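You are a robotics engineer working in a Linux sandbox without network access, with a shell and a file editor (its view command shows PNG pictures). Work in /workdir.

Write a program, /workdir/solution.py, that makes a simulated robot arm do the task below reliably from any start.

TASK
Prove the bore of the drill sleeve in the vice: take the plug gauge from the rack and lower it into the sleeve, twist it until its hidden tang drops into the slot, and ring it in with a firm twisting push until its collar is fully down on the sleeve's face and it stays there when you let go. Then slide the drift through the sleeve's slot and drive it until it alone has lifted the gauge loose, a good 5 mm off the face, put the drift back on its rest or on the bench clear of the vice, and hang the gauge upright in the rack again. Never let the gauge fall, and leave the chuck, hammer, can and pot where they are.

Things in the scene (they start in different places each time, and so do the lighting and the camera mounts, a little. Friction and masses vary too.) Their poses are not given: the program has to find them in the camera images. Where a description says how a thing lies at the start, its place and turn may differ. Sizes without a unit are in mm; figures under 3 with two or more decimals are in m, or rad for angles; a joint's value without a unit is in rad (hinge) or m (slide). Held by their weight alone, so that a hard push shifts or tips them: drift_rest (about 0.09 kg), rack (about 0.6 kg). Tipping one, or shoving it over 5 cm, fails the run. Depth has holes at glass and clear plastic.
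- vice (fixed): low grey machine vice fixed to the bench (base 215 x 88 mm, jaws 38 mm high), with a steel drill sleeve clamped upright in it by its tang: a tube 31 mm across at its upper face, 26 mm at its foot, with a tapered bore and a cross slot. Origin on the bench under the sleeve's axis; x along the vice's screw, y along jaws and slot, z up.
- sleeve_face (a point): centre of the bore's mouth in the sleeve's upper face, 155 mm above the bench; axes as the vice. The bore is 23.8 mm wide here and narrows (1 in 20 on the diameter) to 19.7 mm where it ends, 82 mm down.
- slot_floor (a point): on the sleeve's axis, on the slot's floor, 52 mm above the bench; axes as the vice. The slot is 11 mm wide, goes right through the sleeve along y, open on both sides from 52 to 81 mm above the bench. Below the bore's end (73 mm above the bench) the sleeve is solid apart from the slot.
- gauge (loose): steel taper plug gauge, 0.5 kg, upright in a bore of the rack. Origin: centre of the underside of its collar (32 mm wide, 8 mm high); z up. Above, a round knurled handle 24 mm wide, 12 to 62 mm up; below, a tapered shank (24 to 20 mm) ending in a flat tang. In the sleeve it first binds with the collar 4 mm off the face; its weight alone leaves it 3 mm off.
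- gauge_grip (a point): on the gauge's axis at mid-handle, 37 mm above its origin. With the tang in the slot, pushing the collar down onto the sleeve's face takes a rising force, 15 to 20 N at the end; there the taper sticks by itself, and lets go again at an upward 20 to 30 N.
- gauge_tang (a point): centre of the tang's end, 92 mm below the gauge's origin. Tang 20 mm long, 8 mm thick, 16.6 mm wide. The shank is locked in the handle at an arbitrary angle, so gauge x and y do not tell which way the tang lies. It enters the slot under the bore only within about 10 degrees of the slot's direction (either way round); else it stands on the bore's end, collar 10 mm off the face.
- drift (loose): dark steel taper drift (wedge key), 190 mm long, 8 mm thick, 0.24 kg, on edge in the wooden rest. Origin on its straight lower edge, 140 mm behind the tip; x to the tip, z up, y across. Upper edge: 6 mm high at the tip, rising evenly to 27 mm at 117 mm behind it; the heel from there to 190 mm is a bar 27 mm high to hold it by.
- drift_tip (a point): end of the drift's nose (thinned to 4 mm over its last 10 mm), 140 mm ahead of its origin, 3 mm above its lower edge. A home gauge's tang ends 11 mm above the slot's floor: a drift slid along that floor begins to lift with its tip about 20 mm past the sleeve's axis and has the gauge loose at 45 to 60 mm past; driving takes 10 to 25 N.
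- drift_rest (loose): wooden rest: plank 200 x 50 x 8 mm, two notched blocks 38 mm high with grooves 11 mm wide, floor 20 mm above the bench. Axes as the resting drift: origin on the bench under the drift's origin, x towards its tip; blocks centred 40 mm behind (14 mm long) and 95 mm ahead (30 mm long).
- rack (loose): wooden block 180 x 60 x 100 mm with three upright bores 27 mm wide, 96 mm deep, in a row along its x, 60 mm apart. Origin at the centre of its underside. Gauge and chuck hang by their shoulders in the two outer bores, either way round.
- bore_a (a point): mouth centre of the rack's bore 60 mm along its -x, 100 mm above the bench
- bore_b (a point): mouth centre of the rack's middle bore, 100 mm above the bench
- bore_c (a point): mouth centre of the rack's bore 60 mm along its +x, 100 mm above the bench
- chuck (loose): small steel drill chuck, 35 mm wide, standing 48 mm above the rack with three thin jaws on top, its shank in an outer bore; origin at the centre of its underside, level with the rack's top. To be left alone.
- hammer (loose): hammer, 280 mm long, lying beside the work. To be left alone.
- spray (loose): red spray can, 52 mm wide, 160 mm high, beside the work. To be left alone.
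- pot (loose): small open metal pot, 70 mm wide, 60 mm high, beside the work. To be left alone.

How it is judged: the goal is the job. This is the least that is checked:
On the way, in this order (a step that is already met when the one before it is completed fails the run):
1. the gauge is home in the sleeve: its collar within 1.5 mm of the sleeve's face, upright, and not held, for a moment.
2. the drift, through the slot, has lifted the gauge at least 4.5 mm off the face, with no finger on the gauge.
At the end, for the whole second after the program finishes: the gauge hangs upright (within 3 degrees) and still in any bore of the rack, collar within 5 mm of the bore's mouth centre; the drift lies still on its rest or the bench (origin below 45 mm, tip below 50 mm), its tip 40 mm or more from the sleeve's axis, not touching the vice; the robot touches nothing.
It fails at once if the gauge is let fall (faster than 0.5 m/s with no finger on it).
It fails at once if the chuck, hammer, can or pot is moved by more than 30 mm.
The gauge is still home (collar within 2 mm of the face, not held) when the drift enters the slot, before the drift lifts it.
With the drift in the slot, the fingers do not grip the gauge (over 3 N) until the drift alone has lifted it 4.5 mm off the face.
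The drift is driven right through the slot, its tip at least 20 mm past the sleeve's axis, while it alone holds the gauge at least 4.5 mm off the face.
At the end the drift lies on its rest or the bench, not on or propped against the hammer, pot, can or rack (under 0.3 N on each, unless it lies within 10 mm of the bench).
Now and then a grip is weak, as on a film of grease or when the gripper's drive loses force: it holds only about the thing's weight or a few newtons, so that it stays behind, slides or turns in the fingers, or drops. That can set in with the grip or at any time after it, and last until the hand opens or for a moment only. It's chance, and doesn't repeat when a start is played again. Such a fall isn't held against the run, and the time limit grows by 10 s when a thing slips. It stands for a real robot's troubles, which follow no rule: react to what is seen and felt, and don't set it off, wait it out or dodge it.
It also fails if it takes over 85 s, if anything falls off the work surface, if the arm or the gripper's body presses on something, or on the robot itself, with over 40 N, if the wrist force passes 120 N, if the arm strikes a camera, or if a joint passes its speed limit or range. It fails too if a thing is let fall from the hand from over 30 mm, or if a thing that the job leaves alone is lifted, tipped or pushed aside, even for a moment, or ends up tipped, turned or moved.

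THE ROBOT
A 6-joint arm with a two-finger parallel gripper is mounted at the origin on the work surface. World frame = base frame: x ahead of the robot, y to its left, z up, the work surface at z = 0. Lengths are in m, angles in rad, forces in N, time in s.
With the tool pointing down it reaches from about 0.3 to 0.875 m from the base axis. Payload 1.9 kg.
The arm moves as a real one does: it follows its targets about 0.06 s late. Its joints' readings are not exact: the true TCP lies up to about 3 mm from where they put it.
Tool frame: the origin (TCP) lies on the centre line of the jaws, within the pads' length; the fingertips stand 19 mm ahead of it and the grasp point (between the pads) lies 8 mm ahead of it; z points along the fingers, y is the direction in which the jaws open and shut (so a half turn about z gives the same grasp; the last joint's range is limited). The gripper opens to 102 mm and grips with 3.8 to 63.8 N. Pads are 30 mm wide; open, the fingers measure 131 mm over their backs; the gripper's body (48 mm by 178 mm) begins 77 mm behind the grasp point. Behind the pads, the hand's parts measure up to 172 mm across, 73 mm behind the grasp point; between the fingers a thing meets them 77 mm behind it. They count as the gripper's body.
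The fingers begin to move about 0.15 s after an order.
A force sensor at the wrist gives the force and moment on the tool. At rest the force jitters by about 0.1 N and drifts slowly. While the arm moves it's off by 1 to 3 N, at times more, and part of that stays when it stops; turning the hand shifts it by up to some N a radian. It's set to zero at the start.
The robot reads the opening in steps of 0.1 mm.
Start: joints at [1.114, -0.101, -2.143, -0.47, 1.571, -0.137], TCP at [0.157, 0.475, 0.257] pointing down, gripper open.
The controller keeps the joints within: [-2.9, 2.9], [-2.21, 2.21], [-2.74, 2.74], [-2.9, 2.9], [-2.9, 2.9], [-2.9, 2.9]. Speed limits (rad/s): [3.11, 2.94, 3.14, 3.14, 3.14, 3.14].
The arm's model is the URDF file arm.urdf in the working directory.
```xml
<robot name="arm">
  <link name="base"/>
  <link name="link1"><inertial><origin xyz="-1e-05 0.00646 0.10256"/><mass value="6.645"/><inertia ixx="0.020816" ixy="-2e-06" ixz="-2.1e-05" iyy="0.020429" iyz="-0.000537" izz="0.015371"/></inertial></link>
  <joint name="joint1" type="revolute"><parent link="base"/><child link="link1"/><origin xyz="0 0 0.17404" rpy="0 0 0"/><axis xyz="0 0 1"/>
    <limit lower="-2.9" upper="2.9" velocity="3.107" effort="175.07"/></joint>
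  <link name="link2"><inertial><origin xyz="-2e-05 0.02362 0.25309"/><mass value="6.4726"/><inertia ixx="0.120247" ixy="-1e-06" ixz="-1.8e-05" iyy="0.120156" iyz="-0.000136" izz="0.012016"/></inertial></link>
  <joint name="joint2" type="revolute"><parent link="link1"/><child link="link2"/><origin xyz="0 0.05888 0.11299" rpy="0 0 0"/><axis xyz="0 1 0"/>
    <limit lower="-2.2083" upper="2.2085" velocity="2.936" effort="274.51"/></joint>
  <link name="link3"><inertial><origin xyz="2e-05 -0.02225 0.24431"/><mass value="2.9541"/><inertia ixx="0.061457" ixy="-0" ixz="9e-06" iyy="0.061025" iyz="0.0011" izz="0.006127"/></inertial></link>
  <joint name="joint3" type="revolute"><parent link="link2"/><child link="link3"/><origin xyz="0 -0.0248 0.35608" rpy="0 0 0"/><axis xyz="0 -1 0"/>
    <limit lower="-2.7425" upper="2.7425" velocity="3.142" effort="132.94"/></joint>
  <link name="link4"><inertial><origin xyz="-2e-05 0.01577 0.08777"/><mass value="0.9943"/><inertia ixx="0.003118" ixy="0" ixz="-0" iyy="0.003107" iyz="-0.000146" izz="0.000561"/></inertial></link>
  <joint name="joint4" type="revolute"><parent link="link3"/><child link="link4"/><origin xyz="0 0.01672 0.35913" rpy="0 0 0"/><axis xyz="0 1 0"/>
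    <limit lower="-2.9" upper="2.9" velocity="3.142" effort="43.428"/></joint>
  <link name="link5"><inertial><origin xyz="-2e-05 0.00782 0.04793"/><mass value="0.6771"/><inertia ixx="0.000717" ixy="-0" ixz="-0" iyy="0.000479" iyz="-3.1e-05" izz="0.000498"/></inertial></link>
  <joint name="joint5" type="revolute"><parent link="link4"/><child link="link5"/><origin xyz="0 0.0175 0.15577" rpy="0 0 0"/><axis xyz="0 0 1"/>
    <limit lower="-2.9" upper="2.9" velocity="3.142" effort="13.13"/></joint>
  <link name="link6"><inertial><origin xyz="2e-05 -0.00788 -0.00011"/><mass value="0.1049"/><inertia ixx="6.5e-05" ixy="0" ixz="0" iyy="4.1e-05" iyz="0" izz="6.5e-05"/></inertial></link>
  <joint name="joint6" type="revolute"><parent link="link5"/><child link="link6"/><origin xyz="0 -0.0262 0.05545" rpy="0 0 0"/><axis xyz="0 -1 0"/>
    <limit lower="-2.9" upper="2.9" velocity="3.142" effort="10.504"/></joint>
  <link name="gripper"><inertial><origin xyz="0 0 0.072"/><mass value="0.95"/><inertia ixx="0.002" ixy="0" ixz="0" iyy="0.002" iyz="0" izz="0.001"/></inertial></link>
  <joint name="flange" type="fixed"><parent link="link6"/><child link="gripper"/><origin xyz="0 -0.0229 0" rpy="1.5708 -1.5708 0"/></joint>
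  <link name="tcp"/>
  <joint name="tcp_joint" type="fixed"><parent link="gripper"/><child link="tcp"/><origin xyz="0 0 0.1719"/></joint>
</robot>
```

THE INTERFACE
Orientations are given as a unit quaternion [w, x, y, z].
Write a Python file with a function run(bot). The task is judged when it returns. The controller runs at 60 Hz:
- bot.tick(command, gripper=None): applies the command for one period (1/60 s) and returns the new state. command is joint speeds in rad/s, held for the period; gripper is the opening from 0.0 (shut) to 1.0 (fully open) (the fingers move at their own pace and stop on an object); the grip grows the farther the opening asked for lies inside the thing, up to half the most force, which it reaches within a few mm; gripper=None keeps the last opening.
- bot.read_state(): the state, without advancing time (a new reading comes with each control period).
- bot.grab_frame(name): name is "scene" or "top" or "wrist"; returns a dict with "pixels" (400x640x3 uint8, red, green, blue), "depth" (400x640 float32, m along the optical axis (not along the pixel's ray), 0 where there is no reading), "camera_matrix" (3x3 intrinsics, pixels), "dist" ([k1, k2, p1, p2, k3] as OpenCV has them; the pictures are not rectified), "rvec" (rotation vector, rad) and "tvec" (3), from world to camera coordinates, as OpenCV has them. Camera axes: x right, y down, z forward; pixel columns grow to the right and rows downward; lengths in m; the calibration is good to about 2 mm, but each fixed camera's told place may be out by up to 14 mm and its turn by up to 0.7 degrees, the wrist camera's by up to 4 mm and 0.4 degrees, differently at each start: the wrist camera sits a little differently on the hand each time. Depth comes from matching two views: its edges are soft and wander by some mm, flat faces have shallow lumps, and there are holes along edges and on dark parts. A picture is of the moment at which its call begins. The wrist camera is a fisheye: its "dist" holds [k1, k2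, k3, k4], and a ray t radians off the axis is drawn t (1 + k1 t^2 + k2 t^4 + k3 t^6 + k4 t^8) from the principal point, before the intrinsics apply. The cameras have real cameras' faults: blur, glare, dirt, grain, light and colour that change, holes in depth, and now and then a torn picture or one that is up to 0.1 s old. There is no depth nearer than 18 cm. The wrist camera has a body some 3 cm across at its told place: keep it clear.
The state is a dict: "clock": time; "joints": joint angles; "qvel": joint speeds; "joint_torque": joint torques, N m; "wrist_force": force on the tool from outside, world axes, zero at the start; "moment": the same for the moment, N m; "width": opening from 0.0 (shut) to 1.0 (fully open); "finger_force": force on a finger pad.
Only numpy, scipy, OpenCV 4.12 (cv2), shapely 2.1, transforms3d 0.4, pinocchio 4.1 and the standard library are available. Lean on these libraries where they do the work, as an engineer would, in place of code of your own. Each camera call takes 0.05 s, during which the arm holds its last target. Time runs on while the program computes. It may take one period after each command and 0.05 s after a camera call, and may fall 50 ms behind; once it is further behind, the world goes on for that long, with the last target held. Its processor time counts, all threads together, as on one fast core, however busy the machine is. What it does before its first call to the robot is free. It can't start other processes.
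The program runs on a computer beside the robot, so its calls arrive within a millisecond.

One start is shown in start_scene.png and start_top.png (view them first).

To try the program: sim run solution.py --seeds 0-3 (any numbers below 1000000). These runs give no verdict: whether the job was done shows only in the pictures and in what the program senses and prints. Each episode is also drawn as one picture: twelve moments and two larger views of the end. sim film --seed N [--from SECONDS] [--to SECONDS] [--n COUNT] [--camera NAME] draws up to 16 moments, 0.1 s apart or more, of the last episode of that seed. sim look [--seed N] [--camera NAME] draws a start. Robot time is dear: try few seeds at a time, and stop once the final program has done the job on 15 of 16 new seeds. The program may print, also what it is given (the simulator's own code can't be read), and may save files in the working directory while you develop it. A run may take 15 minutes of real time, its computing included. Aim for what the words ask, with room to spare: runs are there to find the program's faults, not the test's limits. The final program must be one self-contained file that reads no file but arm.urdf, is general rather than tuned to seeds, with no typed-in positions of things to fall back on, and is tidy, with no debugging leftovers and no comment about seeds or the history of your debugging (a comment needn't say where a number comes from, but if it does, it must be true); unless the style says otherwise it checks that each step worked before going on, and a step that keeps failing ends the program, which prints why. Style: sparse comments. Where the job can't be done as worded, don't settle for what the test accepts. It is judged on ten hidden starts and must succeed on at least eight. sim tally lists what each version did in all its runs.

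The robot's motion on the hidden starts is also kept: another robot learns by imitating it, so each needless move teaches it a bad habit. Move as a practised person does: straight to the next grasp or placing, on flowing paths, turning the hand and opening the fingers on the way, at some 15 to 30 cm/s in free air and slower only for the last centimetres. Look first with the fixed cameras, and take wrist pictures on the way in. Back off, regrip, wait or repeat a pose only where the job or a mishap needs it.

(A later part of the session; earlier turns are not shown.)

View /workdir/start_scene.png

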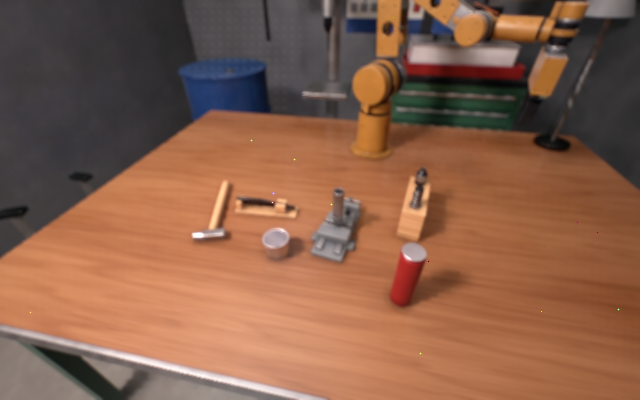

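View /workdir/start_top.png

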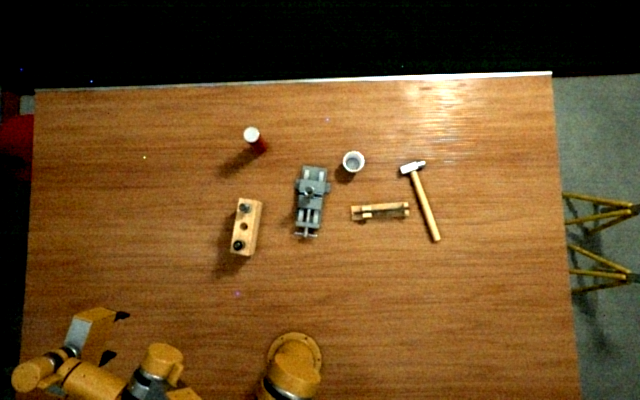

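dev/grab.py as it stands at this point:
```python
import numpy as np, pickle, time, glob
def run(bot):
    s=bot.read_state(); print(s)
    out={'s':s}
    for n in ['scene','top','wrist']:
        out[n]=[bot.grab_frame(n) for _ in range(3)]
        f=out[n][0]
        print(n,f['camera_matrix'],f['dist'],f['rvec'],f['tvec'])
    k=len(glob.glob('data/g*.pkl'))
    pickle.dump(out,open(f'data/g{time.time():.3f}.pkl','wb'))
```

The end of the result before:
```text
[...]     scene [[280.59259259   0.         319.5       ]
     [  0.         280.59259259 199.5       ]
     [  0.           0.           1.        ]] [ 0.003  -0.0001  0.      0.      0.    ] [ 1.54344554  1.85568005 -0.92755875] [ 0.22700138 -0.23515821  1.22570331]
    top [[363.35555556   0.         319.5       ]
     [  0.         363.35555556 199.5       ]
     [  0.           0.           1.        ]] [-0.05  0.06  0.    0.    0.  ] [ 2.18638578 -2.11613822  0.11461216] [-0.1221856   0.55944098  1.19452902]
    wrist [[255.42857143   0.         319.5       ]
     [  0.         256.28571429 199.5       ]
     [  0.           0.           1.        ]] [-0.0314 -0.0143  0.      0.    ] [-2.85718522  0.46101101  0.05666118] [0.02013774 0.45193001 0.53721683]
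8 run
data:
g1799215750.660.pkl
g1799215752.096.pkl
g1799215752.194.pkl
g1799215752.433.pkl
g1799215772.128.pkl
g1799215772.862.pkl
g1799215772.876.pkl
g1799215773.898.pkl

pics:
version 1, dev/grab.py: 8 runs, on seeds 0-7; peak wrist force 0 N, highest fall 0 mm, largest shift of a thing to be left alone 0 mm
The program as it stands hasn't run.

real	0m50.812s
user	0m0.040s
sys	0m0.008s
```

```bash
cd /workdir; cat > dev/v1.py <<'E'
import numpy as np, pickle, glob, cv2
fs=sorted(glob.glob('data/g*.pkl'))
T=[];S=[];D=[]
for p in fs:
    o=pickle.load(open(p,'rb'))
    f=o['top'][0]
    T.append(cv2.resize(f['pixels'][100:290,180:480,::-1],None,fx=2,fy=2,interpolation=cv2.INTER_CUBIC))
    d=f['depth']; 
    v,u=np.mgrid[:400,:640]
    xy=cv2.undistortPoints(np.c_[u.ravel(),v.ravel()].astype(float)[:,None],f['camera_matrix'],f['dist'])[:,0]
    R=cv2.Rodrigues(f['rvec'])[0]
    P=((np.c_[xy,np.ones(len(xy))]*d.reshape(-1,1)-f['tvec'])@R).reshape(400,640,3)
    print(-R.T@f['tvec'])
    z=cv2.applyColorMap(np.clip((P[...,2]+.02)/.2*255,0,255).astype(np.uint8),cv2.COLORMAP_TURBO); z[d==0]=0
    D.append(cv2.resize(z[100:290,180:480],None,fx=2,fy=2,interpolation=cv2.INTER_NEAREST))
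    S.append(cv2.resize(o['scene'][0]['pixels'][130:320,170:470,::-1],None,fx=2,fy=2,interpolation=cv2.INTER_CUBIC))
cv2.imwrite('a.png',np.vstack([np.hstack([T[i],D[i],S[i]]) for i in range(4)]))
cv2.imwrite('b.png',np.vstack([np.hstack([T[i],D[i],S[i]]) for i in range(4,8)]))
cv2.imwrite('c.png',o['wrist'][0]['pixels'][...,::-1])
import pinocchio as pin
m=pin.buildModelFromUrdf('arm.urdf');dd=m.createData();pin.framesForwardKinematics(m,dd,o['s']['joints'])
M=dd.oMf[m.getFrameId('tcp')];print(M)
f=o['wrist'][0];R=cv2.Rodrigues(f['rvec'])[0]
print(M.inverse()*pin.SE3(R.T,-R.T@f['tvec']))
f=o['scene'][0];R=cv2.Rodrigues(f['rvec'])[0];print(-R.T@f['tvec'])
E
python3 dev/v1.py
```

View /workdir/a.png

View /workdir/b.png

View /workdir/c.png

```text
[ 0.46449524 -0.13535583  1.28280529]
[ 0.44222354 -0.12355002  1.26586314]
[ 0.43168889 -0.09985418  1.24139889]
[ 0.43652097 -0.1323387   1.25158301]
[ 0.45001906 -0.13019116  1.26168755]
[ 0.42795504 -0.11651603  1.2441636 ]
[ 0.43968217 -0.1234125   1.27172256]
[ 0.41454007 -0.12487803  1.25194453]
  R =
     0.31436     0.949304  -0.00085046
    0.949302    -0.314361  -0.00167543
 -0.00185785 -0.000280656    -0.999998
  p = 0.156973 0.474237 0.256702

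  R =
-5.54847e-05    -0.969378    -0.245572
    0.999999 -0.000335826   0.00109971
  -0.0011485    -0.245571     0.969378
  p =  0.0709543 -0.0204382  -0.152132

[ 1.13456751e+00 -1.03911219e-03  5.67391485e-01]
```

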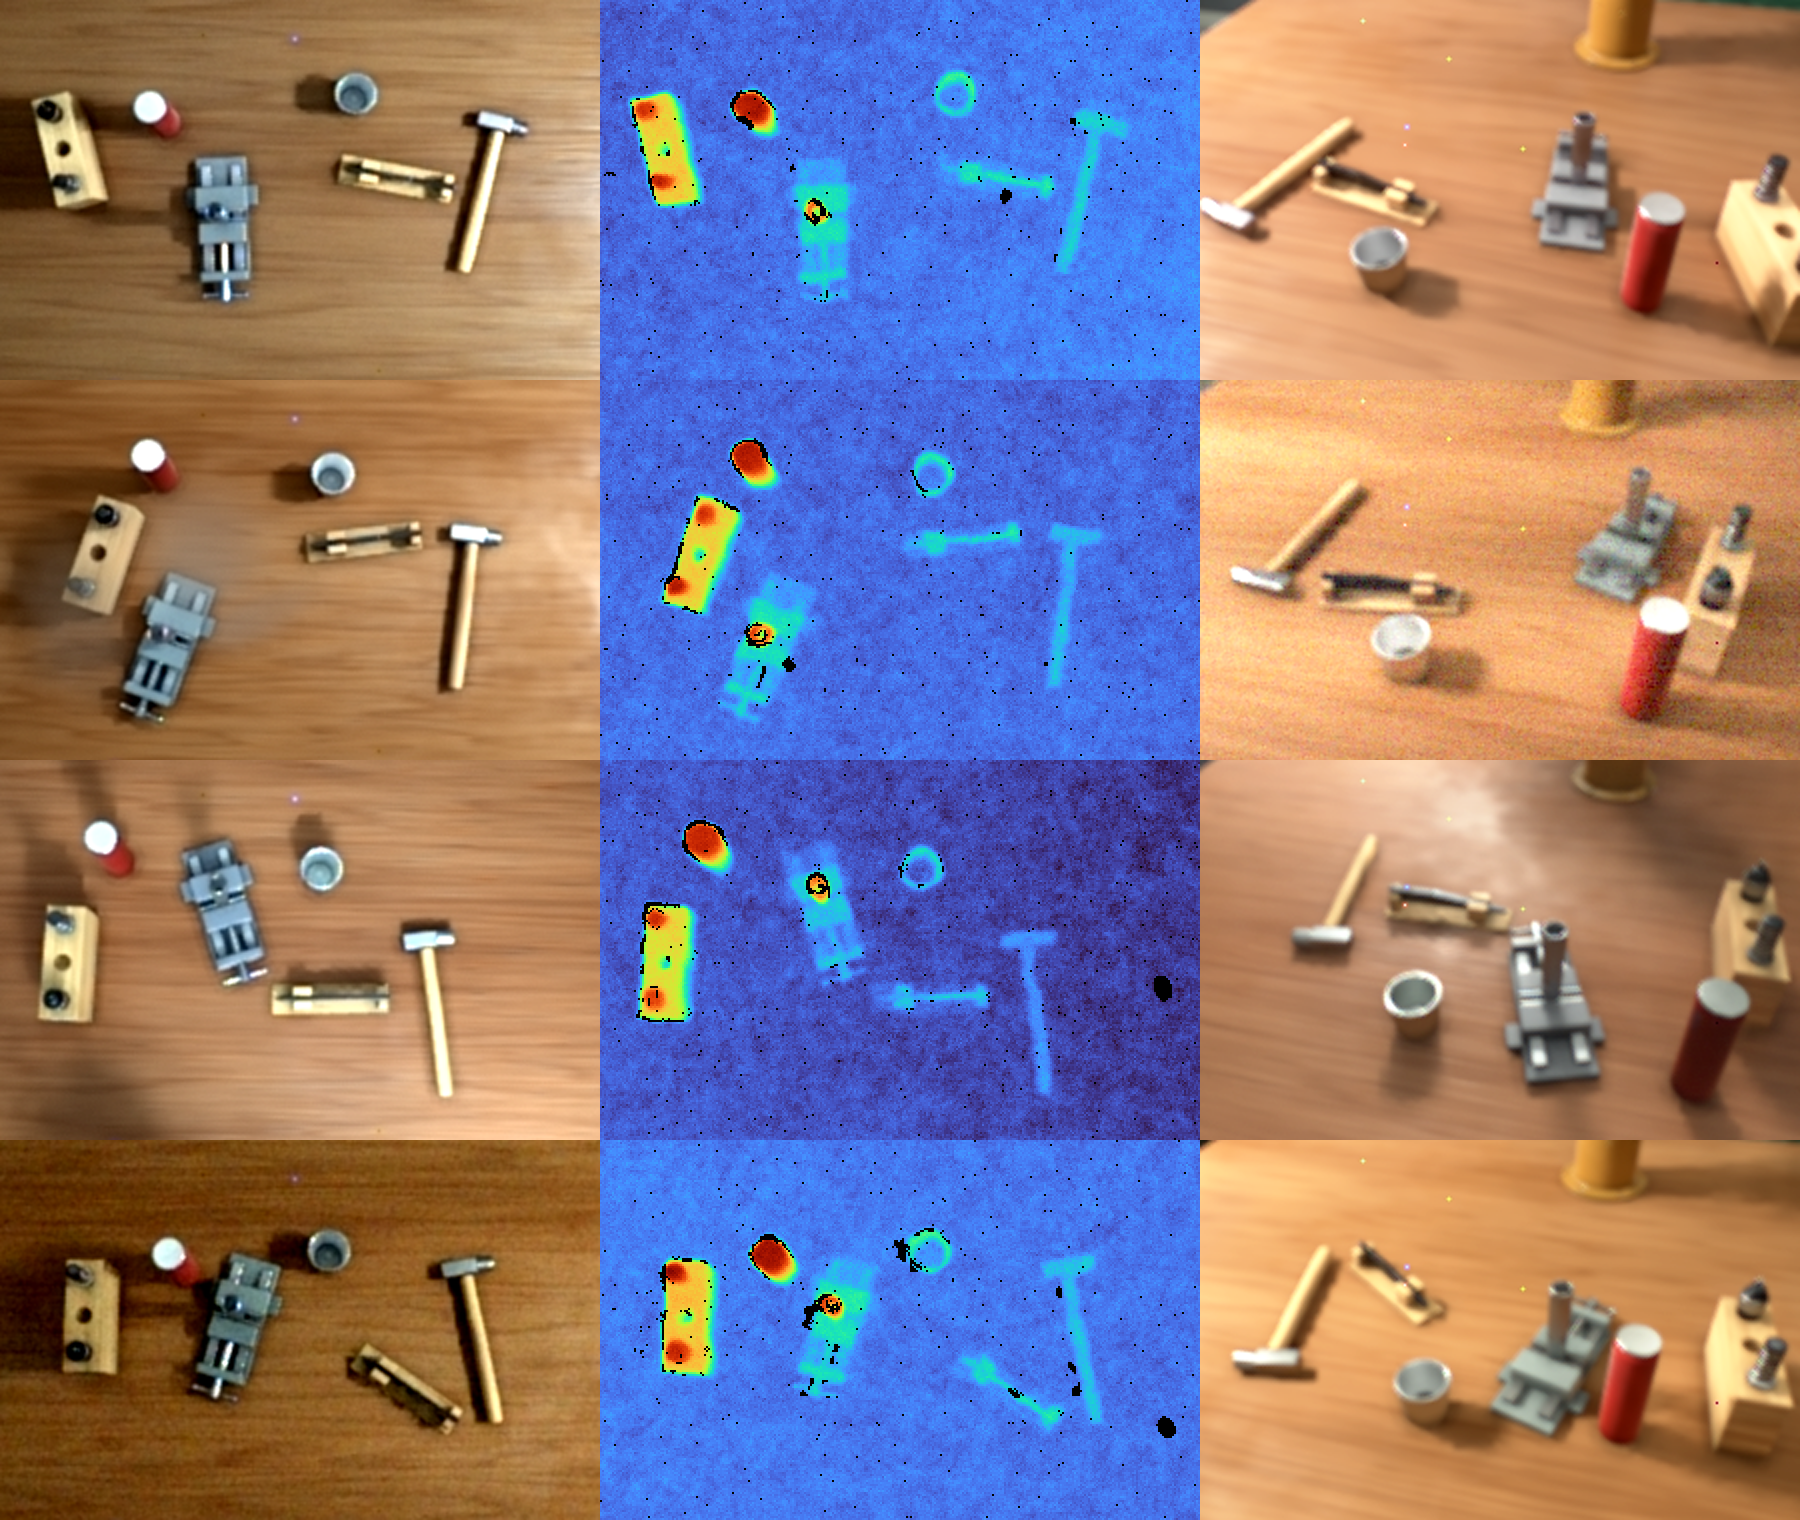

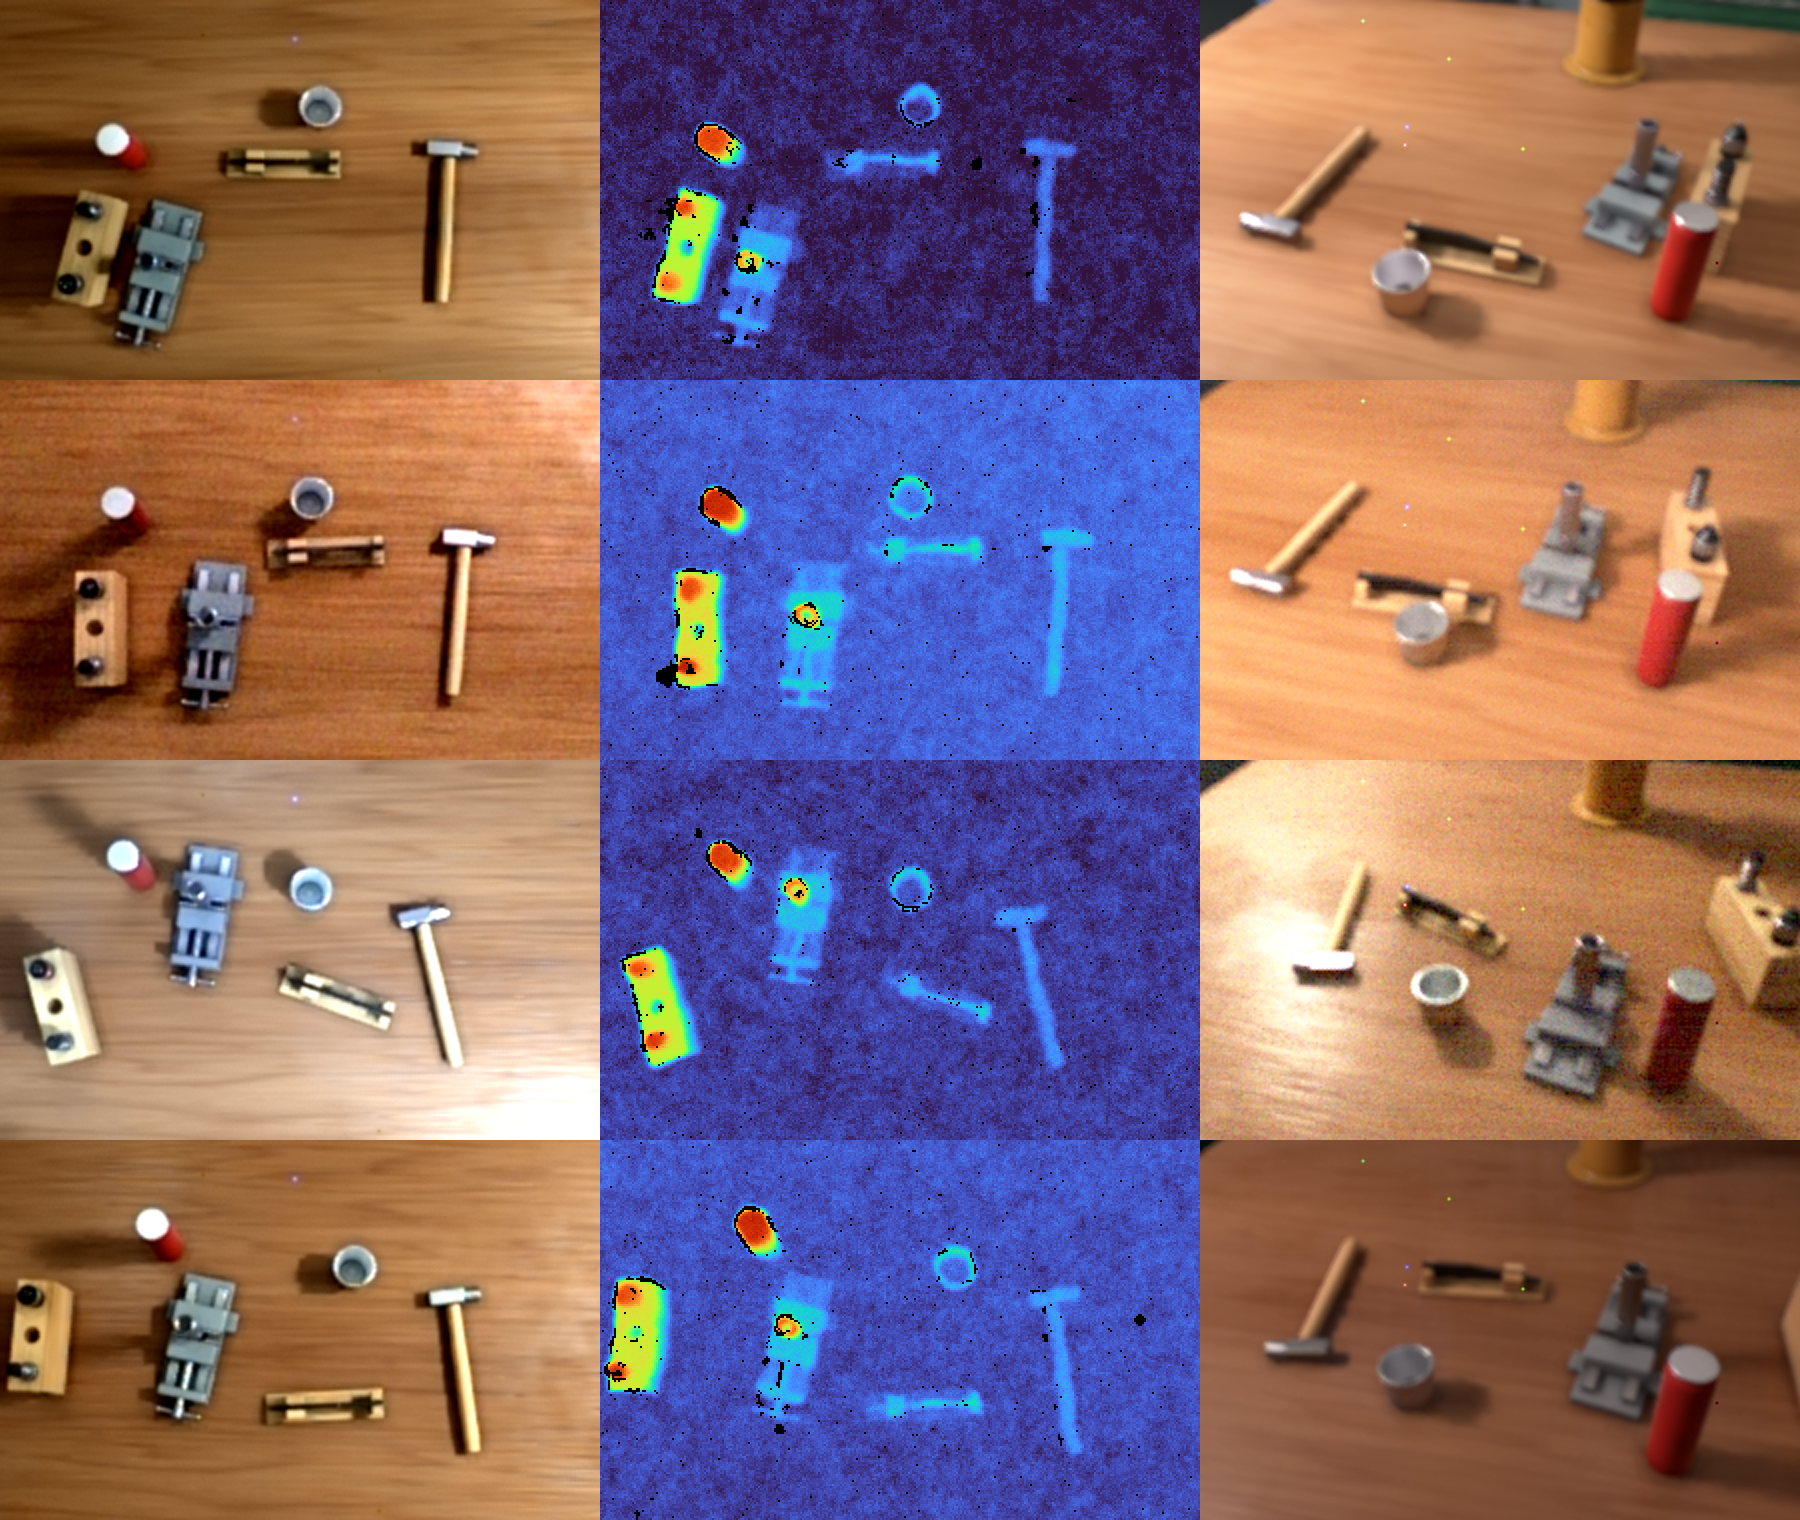

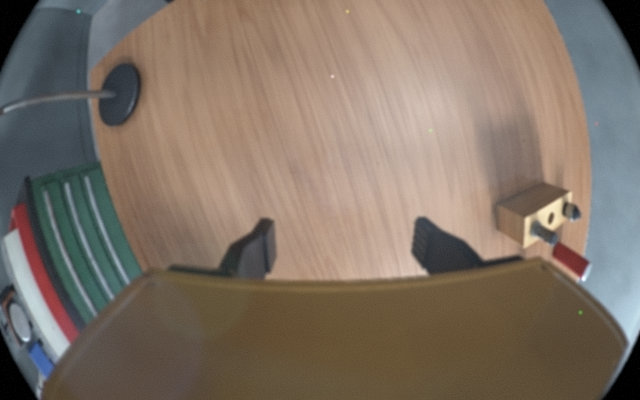

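```bash
cd /workdir; cat > dev/grab.py <<'E'
import numpy as np, pickle, time, glob
def run(bot):
    out={'s':bot.read_state()}
    for n,k in [('top',3),('scene',1),('wrist',2)]:
        out[n]=[bot.grab_frame(n) for _ in range(k)]
    p=f'data/g{time.time():.3f}.pkl'
    pickle.dump(out,open(p,'wb')); print(p)
E
sim run dev/grab.py --seeds 8-31 | grep -E "seed|data/" | paste - - | tee data/index.txt
cat > dev/v2.py <<'E'
import numpy as np, pickle, glob, cv2
from scipy.interpolate import griddata
fs=sorted(glob.glob('data/g*.pkl'))
T=[]
for i,p in enumerate(fs):
    o=pickle.load(open(p,'rb'))
    f=o['top'][0]
    d=f['depth']; 
    v,u=np.mgrid[:400,:640]
    xy=cv2.undistortPoints(np.c_[u.ravel(),v.ravel()].astype(float)[:,None],f['camera_matrix'],f['dist'])[:,0]
    R=cv2.Rodrigues(f['rvec'])[0]
    P=((np.c_[xy,np.ones(len(xy))]*d.reshape(-1,1)-f['tvec'])@R)[d.ravel()>0]
    P=P[(P[:,0]>.25)&(P[:,0]<.9)&(abs(P[:,1])<.55)]
    m=P[:,2]<.03
    for k in range(4):
        c=np.linalg.lstsq(np.c_[P[m,:2],np.ones(m.sum())],P[m,2],rcond=None)[0]
        h=P[:,2]-P[:,:2]@c[:2]-c[2]; m=abs(h)<.006
    im=np.zeros((325,550,3),np.uint8)
    col=cv2.applyColorMap(np.clip((h+.01)/.18*255,0,255).astype(np.uint8)[:,None],cv2.COLORMAP_TURBO)[:,0]
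    for j in np.argsort(h):
        a,b=int((.55-P[j,1])/.002),int((.9-P[j,0])/.002); im[b:b+2,a:a+2]=col[j]
    cv2.putText(im,str(i),(5,20),0,.7,(255,255,255)); T.append(im[:,50:500] if 0 else im)
for n,k in (('a',0),('b',16)):
    cv2.imwrite(n+'.png',np.vstack([np.hstack(T[k+4*r:k+4*r+4]) for r in range(4)]))
E
python3 dev/v2.py
```

View /workdir/a.png

View /workdir/b.png

```text
seed 8: ran (1.6 s)	    data/g1799215928.738.pkl
seed 9: ran (1.6 s)	    data/g1799215928.688.pkl
seed 10: ran (1.6 s)	    data/g1799215928.640.pkl
seed 11: ran (1.6 s)	    data/g1799215928.547.pkl
seed 12: ran (1.6 s)	    data/g1799215940.496.pkl
seed 13: ran (1.6 s)	    data/g1799215940.923.pkl
seed 14: ran (1.6 s)	    data/g1799215940.978.pkl
seed 15: ran (1.6 s)	    data/g1799215941.698.pkl
seed 16: ran (1.6 s)	    data/g1799215954.328.pkl
seed 17: ran (1.6 s)	    data/g1799215955.178.pkl
seed 18: ran (1.6 s)	    data/g1799215954.538.pkl
seed 19: ran (1.6 s)	    data/g1799215955.410.pkl
seed 20: ran (1.6 s)	    data/g1799215967.619.pkl
seed 21: ran (1.6 s)	    data/g1799215967.468.pkl
seed 22: ran (1.6 s)	    data/g1799215967.759.pkl
seed 23: ran (1.6 s)	    data/g1799215967.918.pkl
seed 24: ran (1.6 s)	    data/g1799215984.353.pkl
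seed 25: ran (1.6 s)	    data/g1799215985.529.pkl
seed 26: ran (1.6 s)	    data/g1799215985.251.pkl
seed 27: ran (1.6 s)	    data/g1799215984.595.pkl
seed 28: ran (1.6 s)	    data/g1799215999.086.pkl
seed 29: ran (1.6 s)	    data/g1799215997.825.pkl
seed 30: ran (1.6 s)	    data/g1799215999.232.pkl
seed 31: ran (1.6 s)	    data/g1799215998.880.pkl
```

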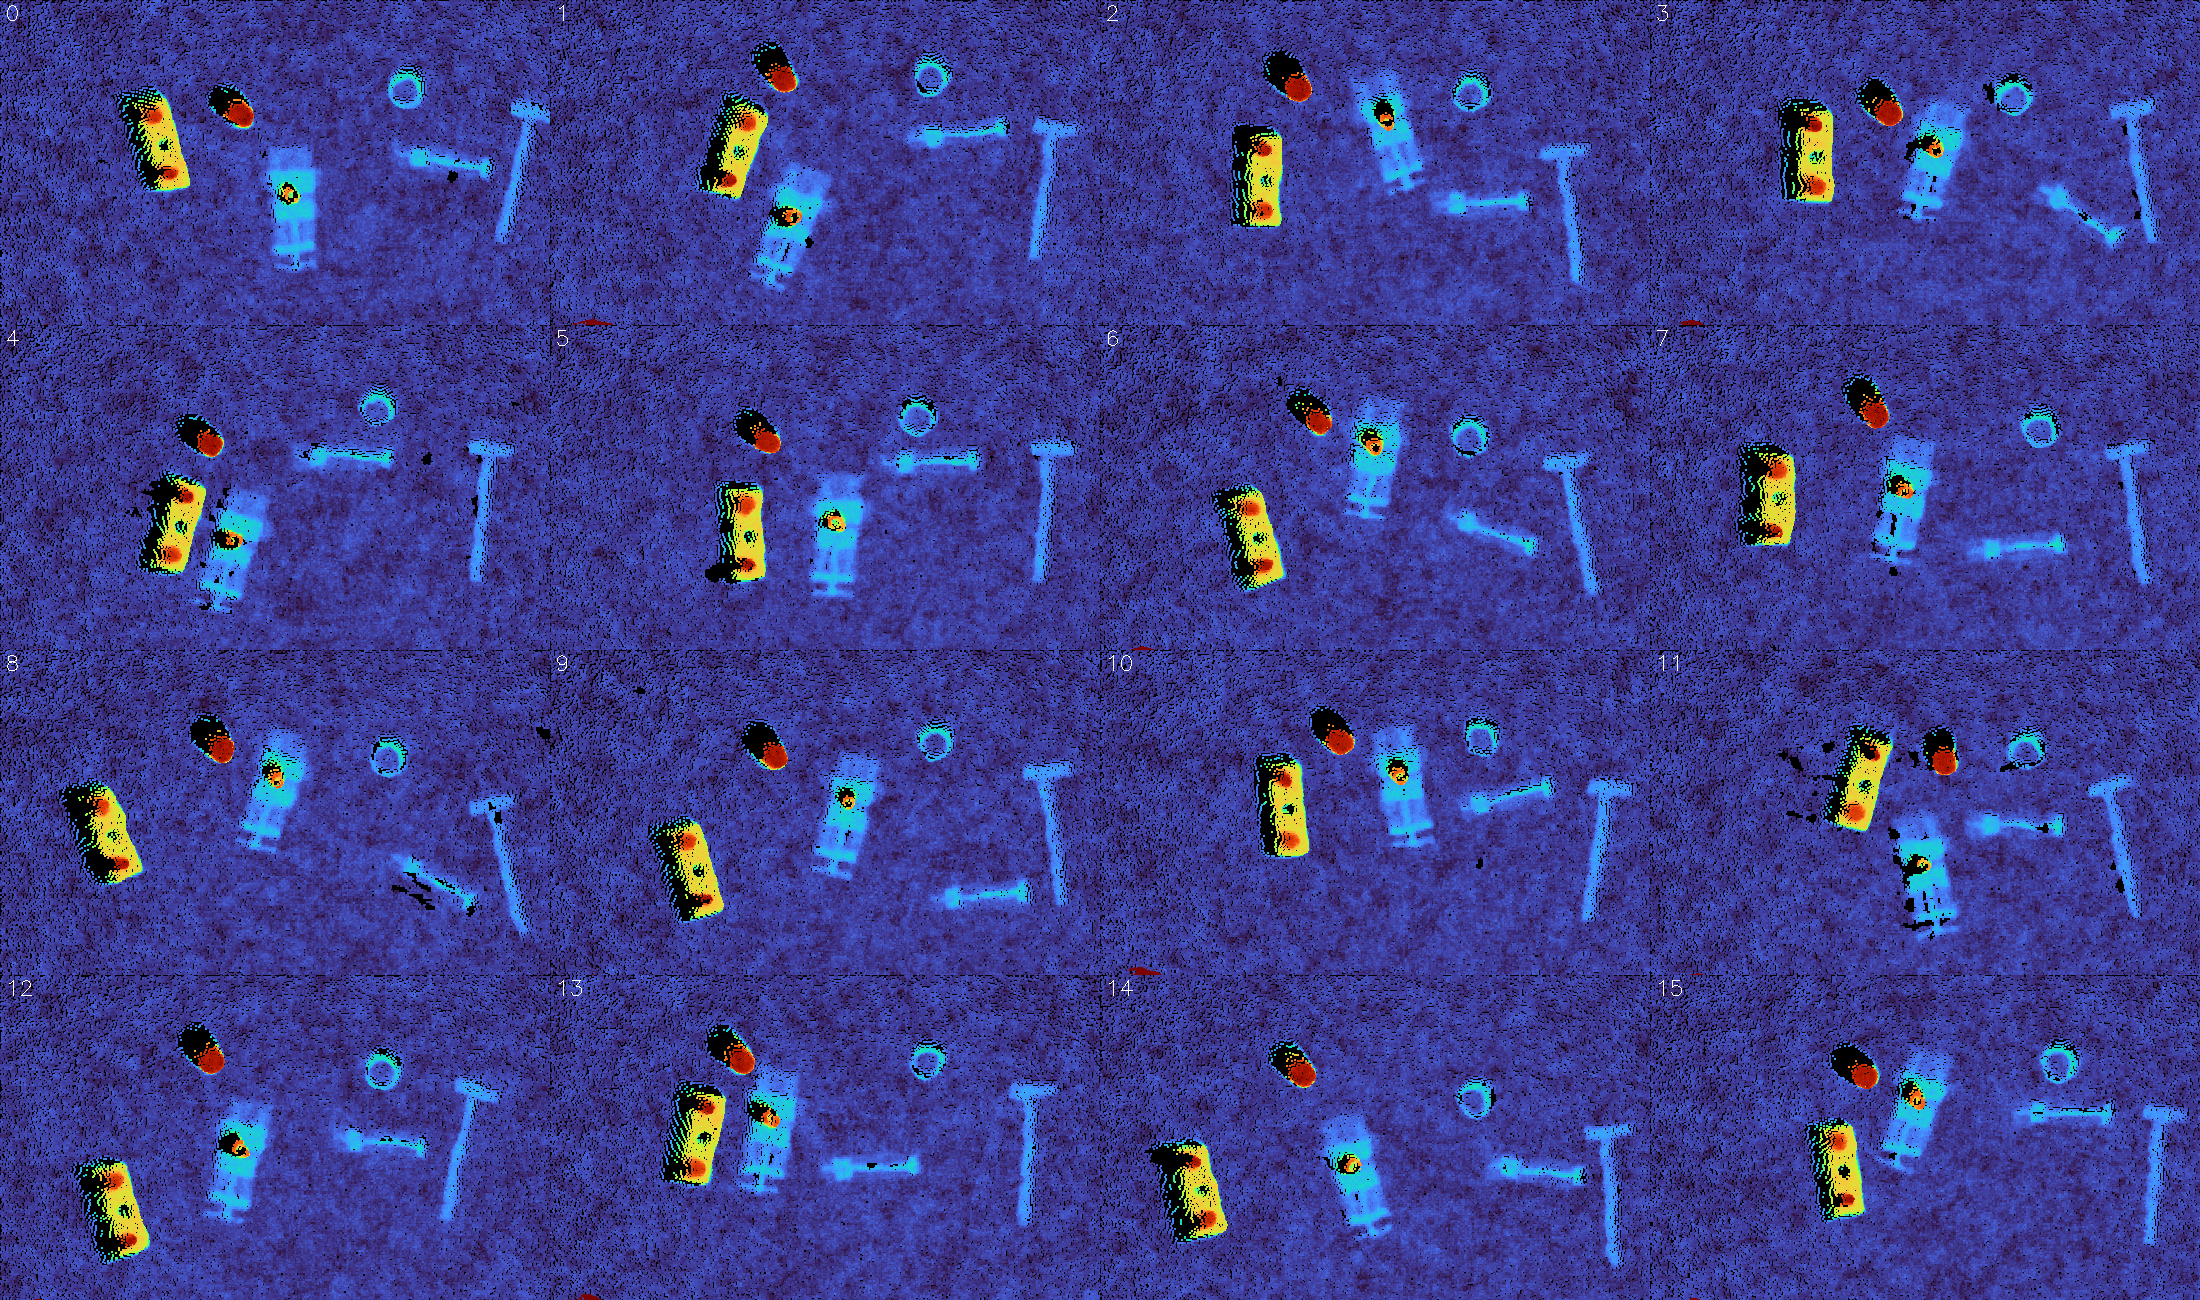

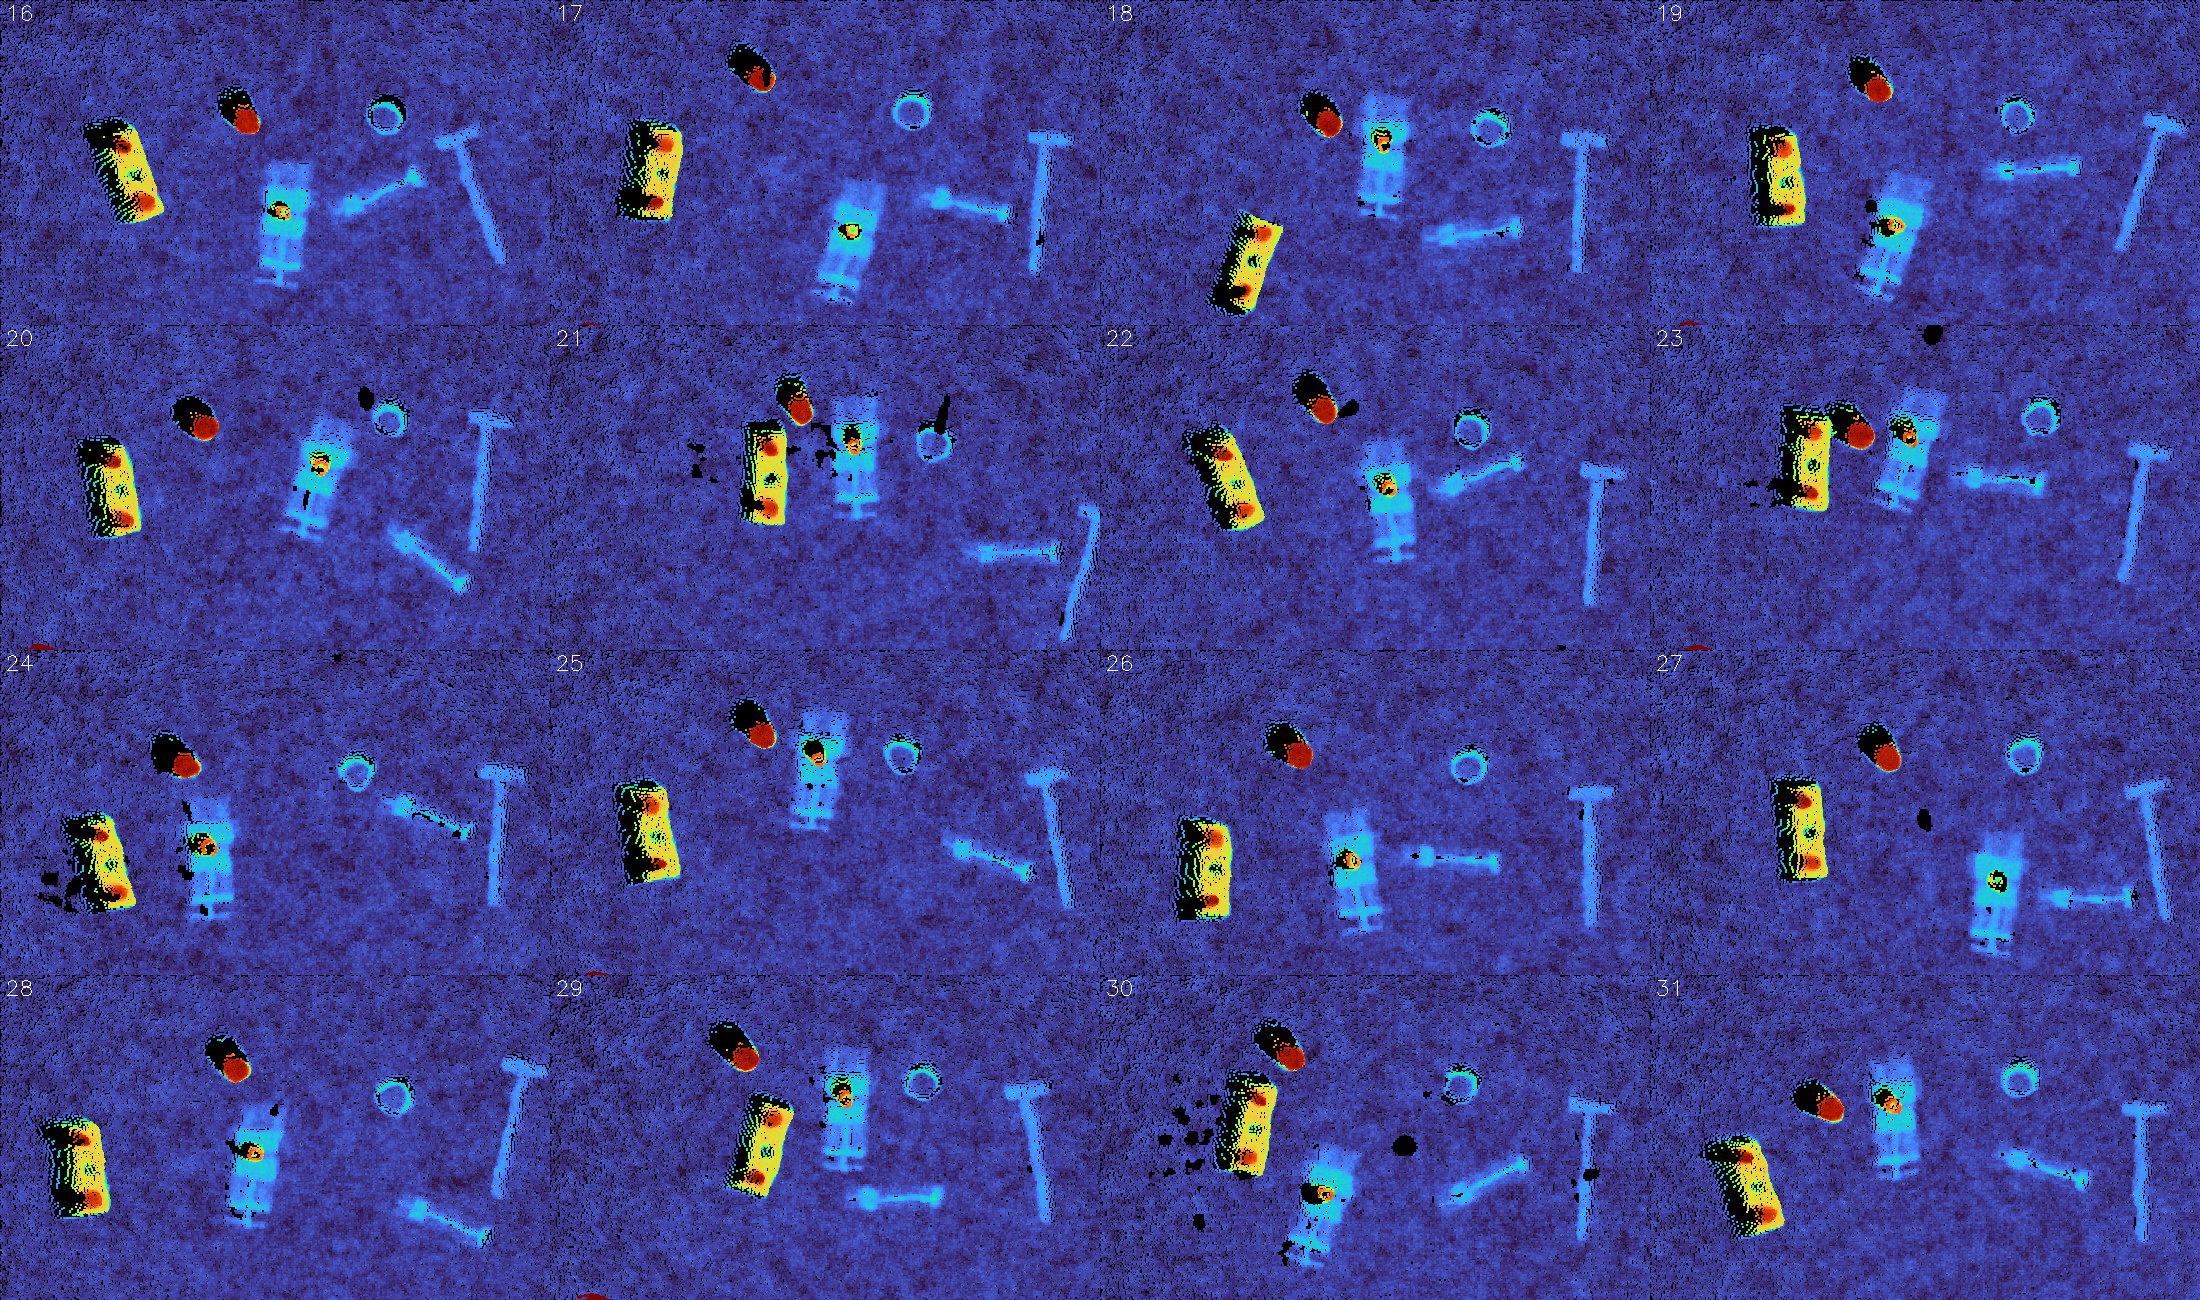

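```bash
cd /workdir; cat > dev/core.py <<'E'
import numpy as np, cv2, pinocchio as pin
from scipy import ndimage, optimize
DT=1/60
def tool_rotation(yaw,pitch=0.):
    return pin.rpy.rpyToMatrix(np.pi,pitch,yaw)
def unit(a): return np.array([np.cos(a),np.sin(a)])
class Arm:
    def __init__(s,bot):
        s.model=pin.buildModelFromUrdf('arm.urdf'); s.data=s.model.createData(); s.tcp=s.model.getFrameId('tcp')
        s.bot=bot; s.state=bot.read_state(); s.q=s.state['joints'].copy()
        M=s.fk(s.q); s.pose=np.r_[M.translation,np.arctan2(M.rotation[1,0],M.rotation[0,0]),0.]
    def fk(s,q):
        pin.framesForwardKinematics(s.model,s.data,q); return s.data.oMf[s.tcp].copy()
    def step(s,pose,grip=None):
        q=s.q.copy();R=tool_rotation(*pose[3:])
        for _ in range(2):
            M=s.fk(q); e=np.r_[pose[:3]-M.translation,pin.log3(R@M.rotation.T)]
            q+=np.linalg.solve(pin.computeFrameJacobian(s.model,s.data,q,s.tcp,pin.LOCAL_WORLD_ALIGNED),e)
        v=(q-s.q)/DT; v/=max(1,abs(v).max()/2.5)
        s.q+=v*DT; s.pose=np.array(pose,float); s.state=s.bot.tick(v,grip)
    def go(s,pose,T,grip=None):
        a=s.pose.copy()
        for t in np.linspace(0,1,int(T*60)+1)[1:]: s.step(a+(np.array(pose)-a)*t**3*(10-15*t+6*t*t),grip)
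    def wait(s,T,grip=None):
        for _ in range(int(T*60)): s.step(s.pose,grip)
def cloud(f):
    v,u=np.mgrid[:400,:640]
    xy=cv2.undistortPoints(np.c_[u.ravel(),v.ravel()].astype(float)[:,None],f['camera_matrix'],f['dist'])[:,0]
    R=cv2.Rodrigues(f['rvec'])[0];d=f['depth']
    P=((np.c_[xy,np.ones(len(xy))]*d.reshape(-1,1)-f['tvec'])@R)[d.ravel()>0]
    P=P[(P[:,0]>.25)&(P[:,0]<.9)&(abs(P[:,1])<.6)&(P[:,2]<.2)]
    m=P[:,2]<.03
    for k in range(4):
        c=np.linalg.lstsq(np.c_[P[m,:2],np.ones(m.sum())],P[m,2],rcond=None)[0]
        h=P[:,2]-P[:,:2]@c[:2]-c[2]; m=abs(h)<.006
    P[:,2]=h
    return P
E
cat > dev/log.py <<'E'

import pickle as _pk, time as _tm
class _Log:
    def __init__(s,b): s.b=b; s.S=[]; s.F=[]
    def tick(s,c,gripper=None):
        r=s.b.tick(c,gripper); s.S.append((np.array(c),gripper,r)); return r
    def read_state(s): return s.b.read_state()
    def grab_frame(s,n):
        st=s.b.read_state(); f=s.b.grab_frame(n); s.F.append((n,st,f)); return f
_run=run
def run(bot):
    L=_Log(bot)
    try: _run(L)
    finally:
        p=f'data/r{_tm.time():.3f}.pkl'; _pk.dump((L.S,L.F),open(p,'wb')); print('LOG',p)
E
cat > dev/e1.py <<'E'
def run(bot):
    a=Arm(bot); P=cloud(bot.grab_frame('top')); bot.grab_frame('scene'); bot.grab_frame('wrist')
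    def comps(m):
        g=np.zeros((170,310),np.uint8); ij=((P[m,:2]-[.25,-.6])/.004).astype(int); g[ij[:,0],ij[:,1]]=1
        l,n=ndimage.label(g,np.ones((3,3))); L=l[ij[:,0],ij[:,1]]
        return sorted([P[m][L==k] for k in range(1,n+1)],key=len,reverse=True)
    def pca(Q):
        c=Q[:,:2].mean(0); return c,np.linalg.svd(Q[:,:2]-c,full_matrices=False)[2][0]
    r=comps((P[:,2]>.09)&(P[:,2]<.115))[0]; c,u=pca(r)
    ends=[c+.06*u,c-.06*u]; near=[P[np.linalg.norm(P[:,:2]-e,axis=1)<.025] for e in ends]
    g=max(near,key=lambda Q:np.sort(Q[:,2])[-5]); g=g[g[:,2]>.135][:,:2].mean(0)
    cs=[Q for Q in comps(P[:,2]>.09) if len(Q)>15]; sl=min(cs,key=lambda Q:Q[:,1].mean())[:,:2].mean(0)
    cs=[Q for Q in comps(P[:,2]>.017) if len(Q)>100 and Q[:,1].mean()<sl[1]-.08]
    cs=[Q for Q in cs if abs(pca(Q)[1][1])>.7 and np.ptp(Q[:,1])>.11]; d,du=pca(cs[0])
    print(g,sl,d,du)
    def look():
        a.wait(.3); bot.grab_frame('wrist'); bot.grab_frame('wrist')
    a.go([*g,.26,0,0],2.,.6); look()
    a.go([*g,.205,0,0],.8); look()
    a.go([*g,.26,-1.57,0],1.4); look()
    a.go([*(sl+[0,.04]),.32,-1.57,0],1.5); look()
    a.go([*(sl+[0,.04]),.32,0,0],1.5); look()
    a.go([*(sl+[0,.04]),.22,0,0],1.); look()
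    a.go([*(d+[0,.06]),.2,-1.57,0],1.8); look()
    a.go([*(d+[0,.0]),.12,-1.57,0],1.,.35); look()
E
cat dev/core.py dev/e1.py dev/log.py > dev/x.py; sim run dev/x.py --seeds 0-3
```

```text
seed 0: ran (15.65 s)
  peaks (forces smoothed over 0.04 s; joint_speed as a share of its limit): {'wrist_N': 0.86, 'joint_speed': 0.67}
  printed:
    [0.54101198 0.18983737] [0.46526925 0.06818741] [ 0.63475183 -0.26700462] [ 0.12447239 -0.99222307]
    LOG data/r1799216165.888.pkl
seed 1: ran (15.65 s)
  peaks (forces smoothed over 0.04 s; joint_speed as a share of its limit): {'wrist_N': 0.81, 'joint_speed': 0.67}
  printed:
    [0.60225876 0.21935932] [ 0.65914044 -0.02306438] [ 0.49542627 -0.21676962] [ 0.04568234 -0.99895602]
    LOG data/r1799216164.980.pkl
seed 2: ran (15.65 s)
  peaks (forces smoothed over 0.04 s; joint_speed as a share of its limit): {'wrist_N': 0.86, 'joint_speed': 0.67}
  printed:
    [0.6538771  0.21689585] [ 0.60078132 -0.0203519 ] [ 0.47222167 -0.30982319] [-0.56988545 -0.82172415]
    LOG data/r1799216165.132.pkl
seed 3: ran (15.65 s)
  peaks (forces smoothed over 0.04 s; joint_speed as a share of its limit): {'wrist_N': 0.84, 'joint_speed': 0.67}
  printed:
    [0.55244185 0.20989834] [ 0.51001517 -0.03233779] [ 0.57651839 -0.33774019] [0.14782539 0.98901348]
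    LOG data/r1799216163.829.pkl
seed 0 drawn, picture: /workdir/pics/film_36_0.png
seed 1 drawn, picture: /workdir/pics/film_36_1.png
seed 2 drawn, picture: /workdir/pics/film_36_2.png
seed 3 drawn, picture: /workdir/pics/film_36_3.png
4 run
```

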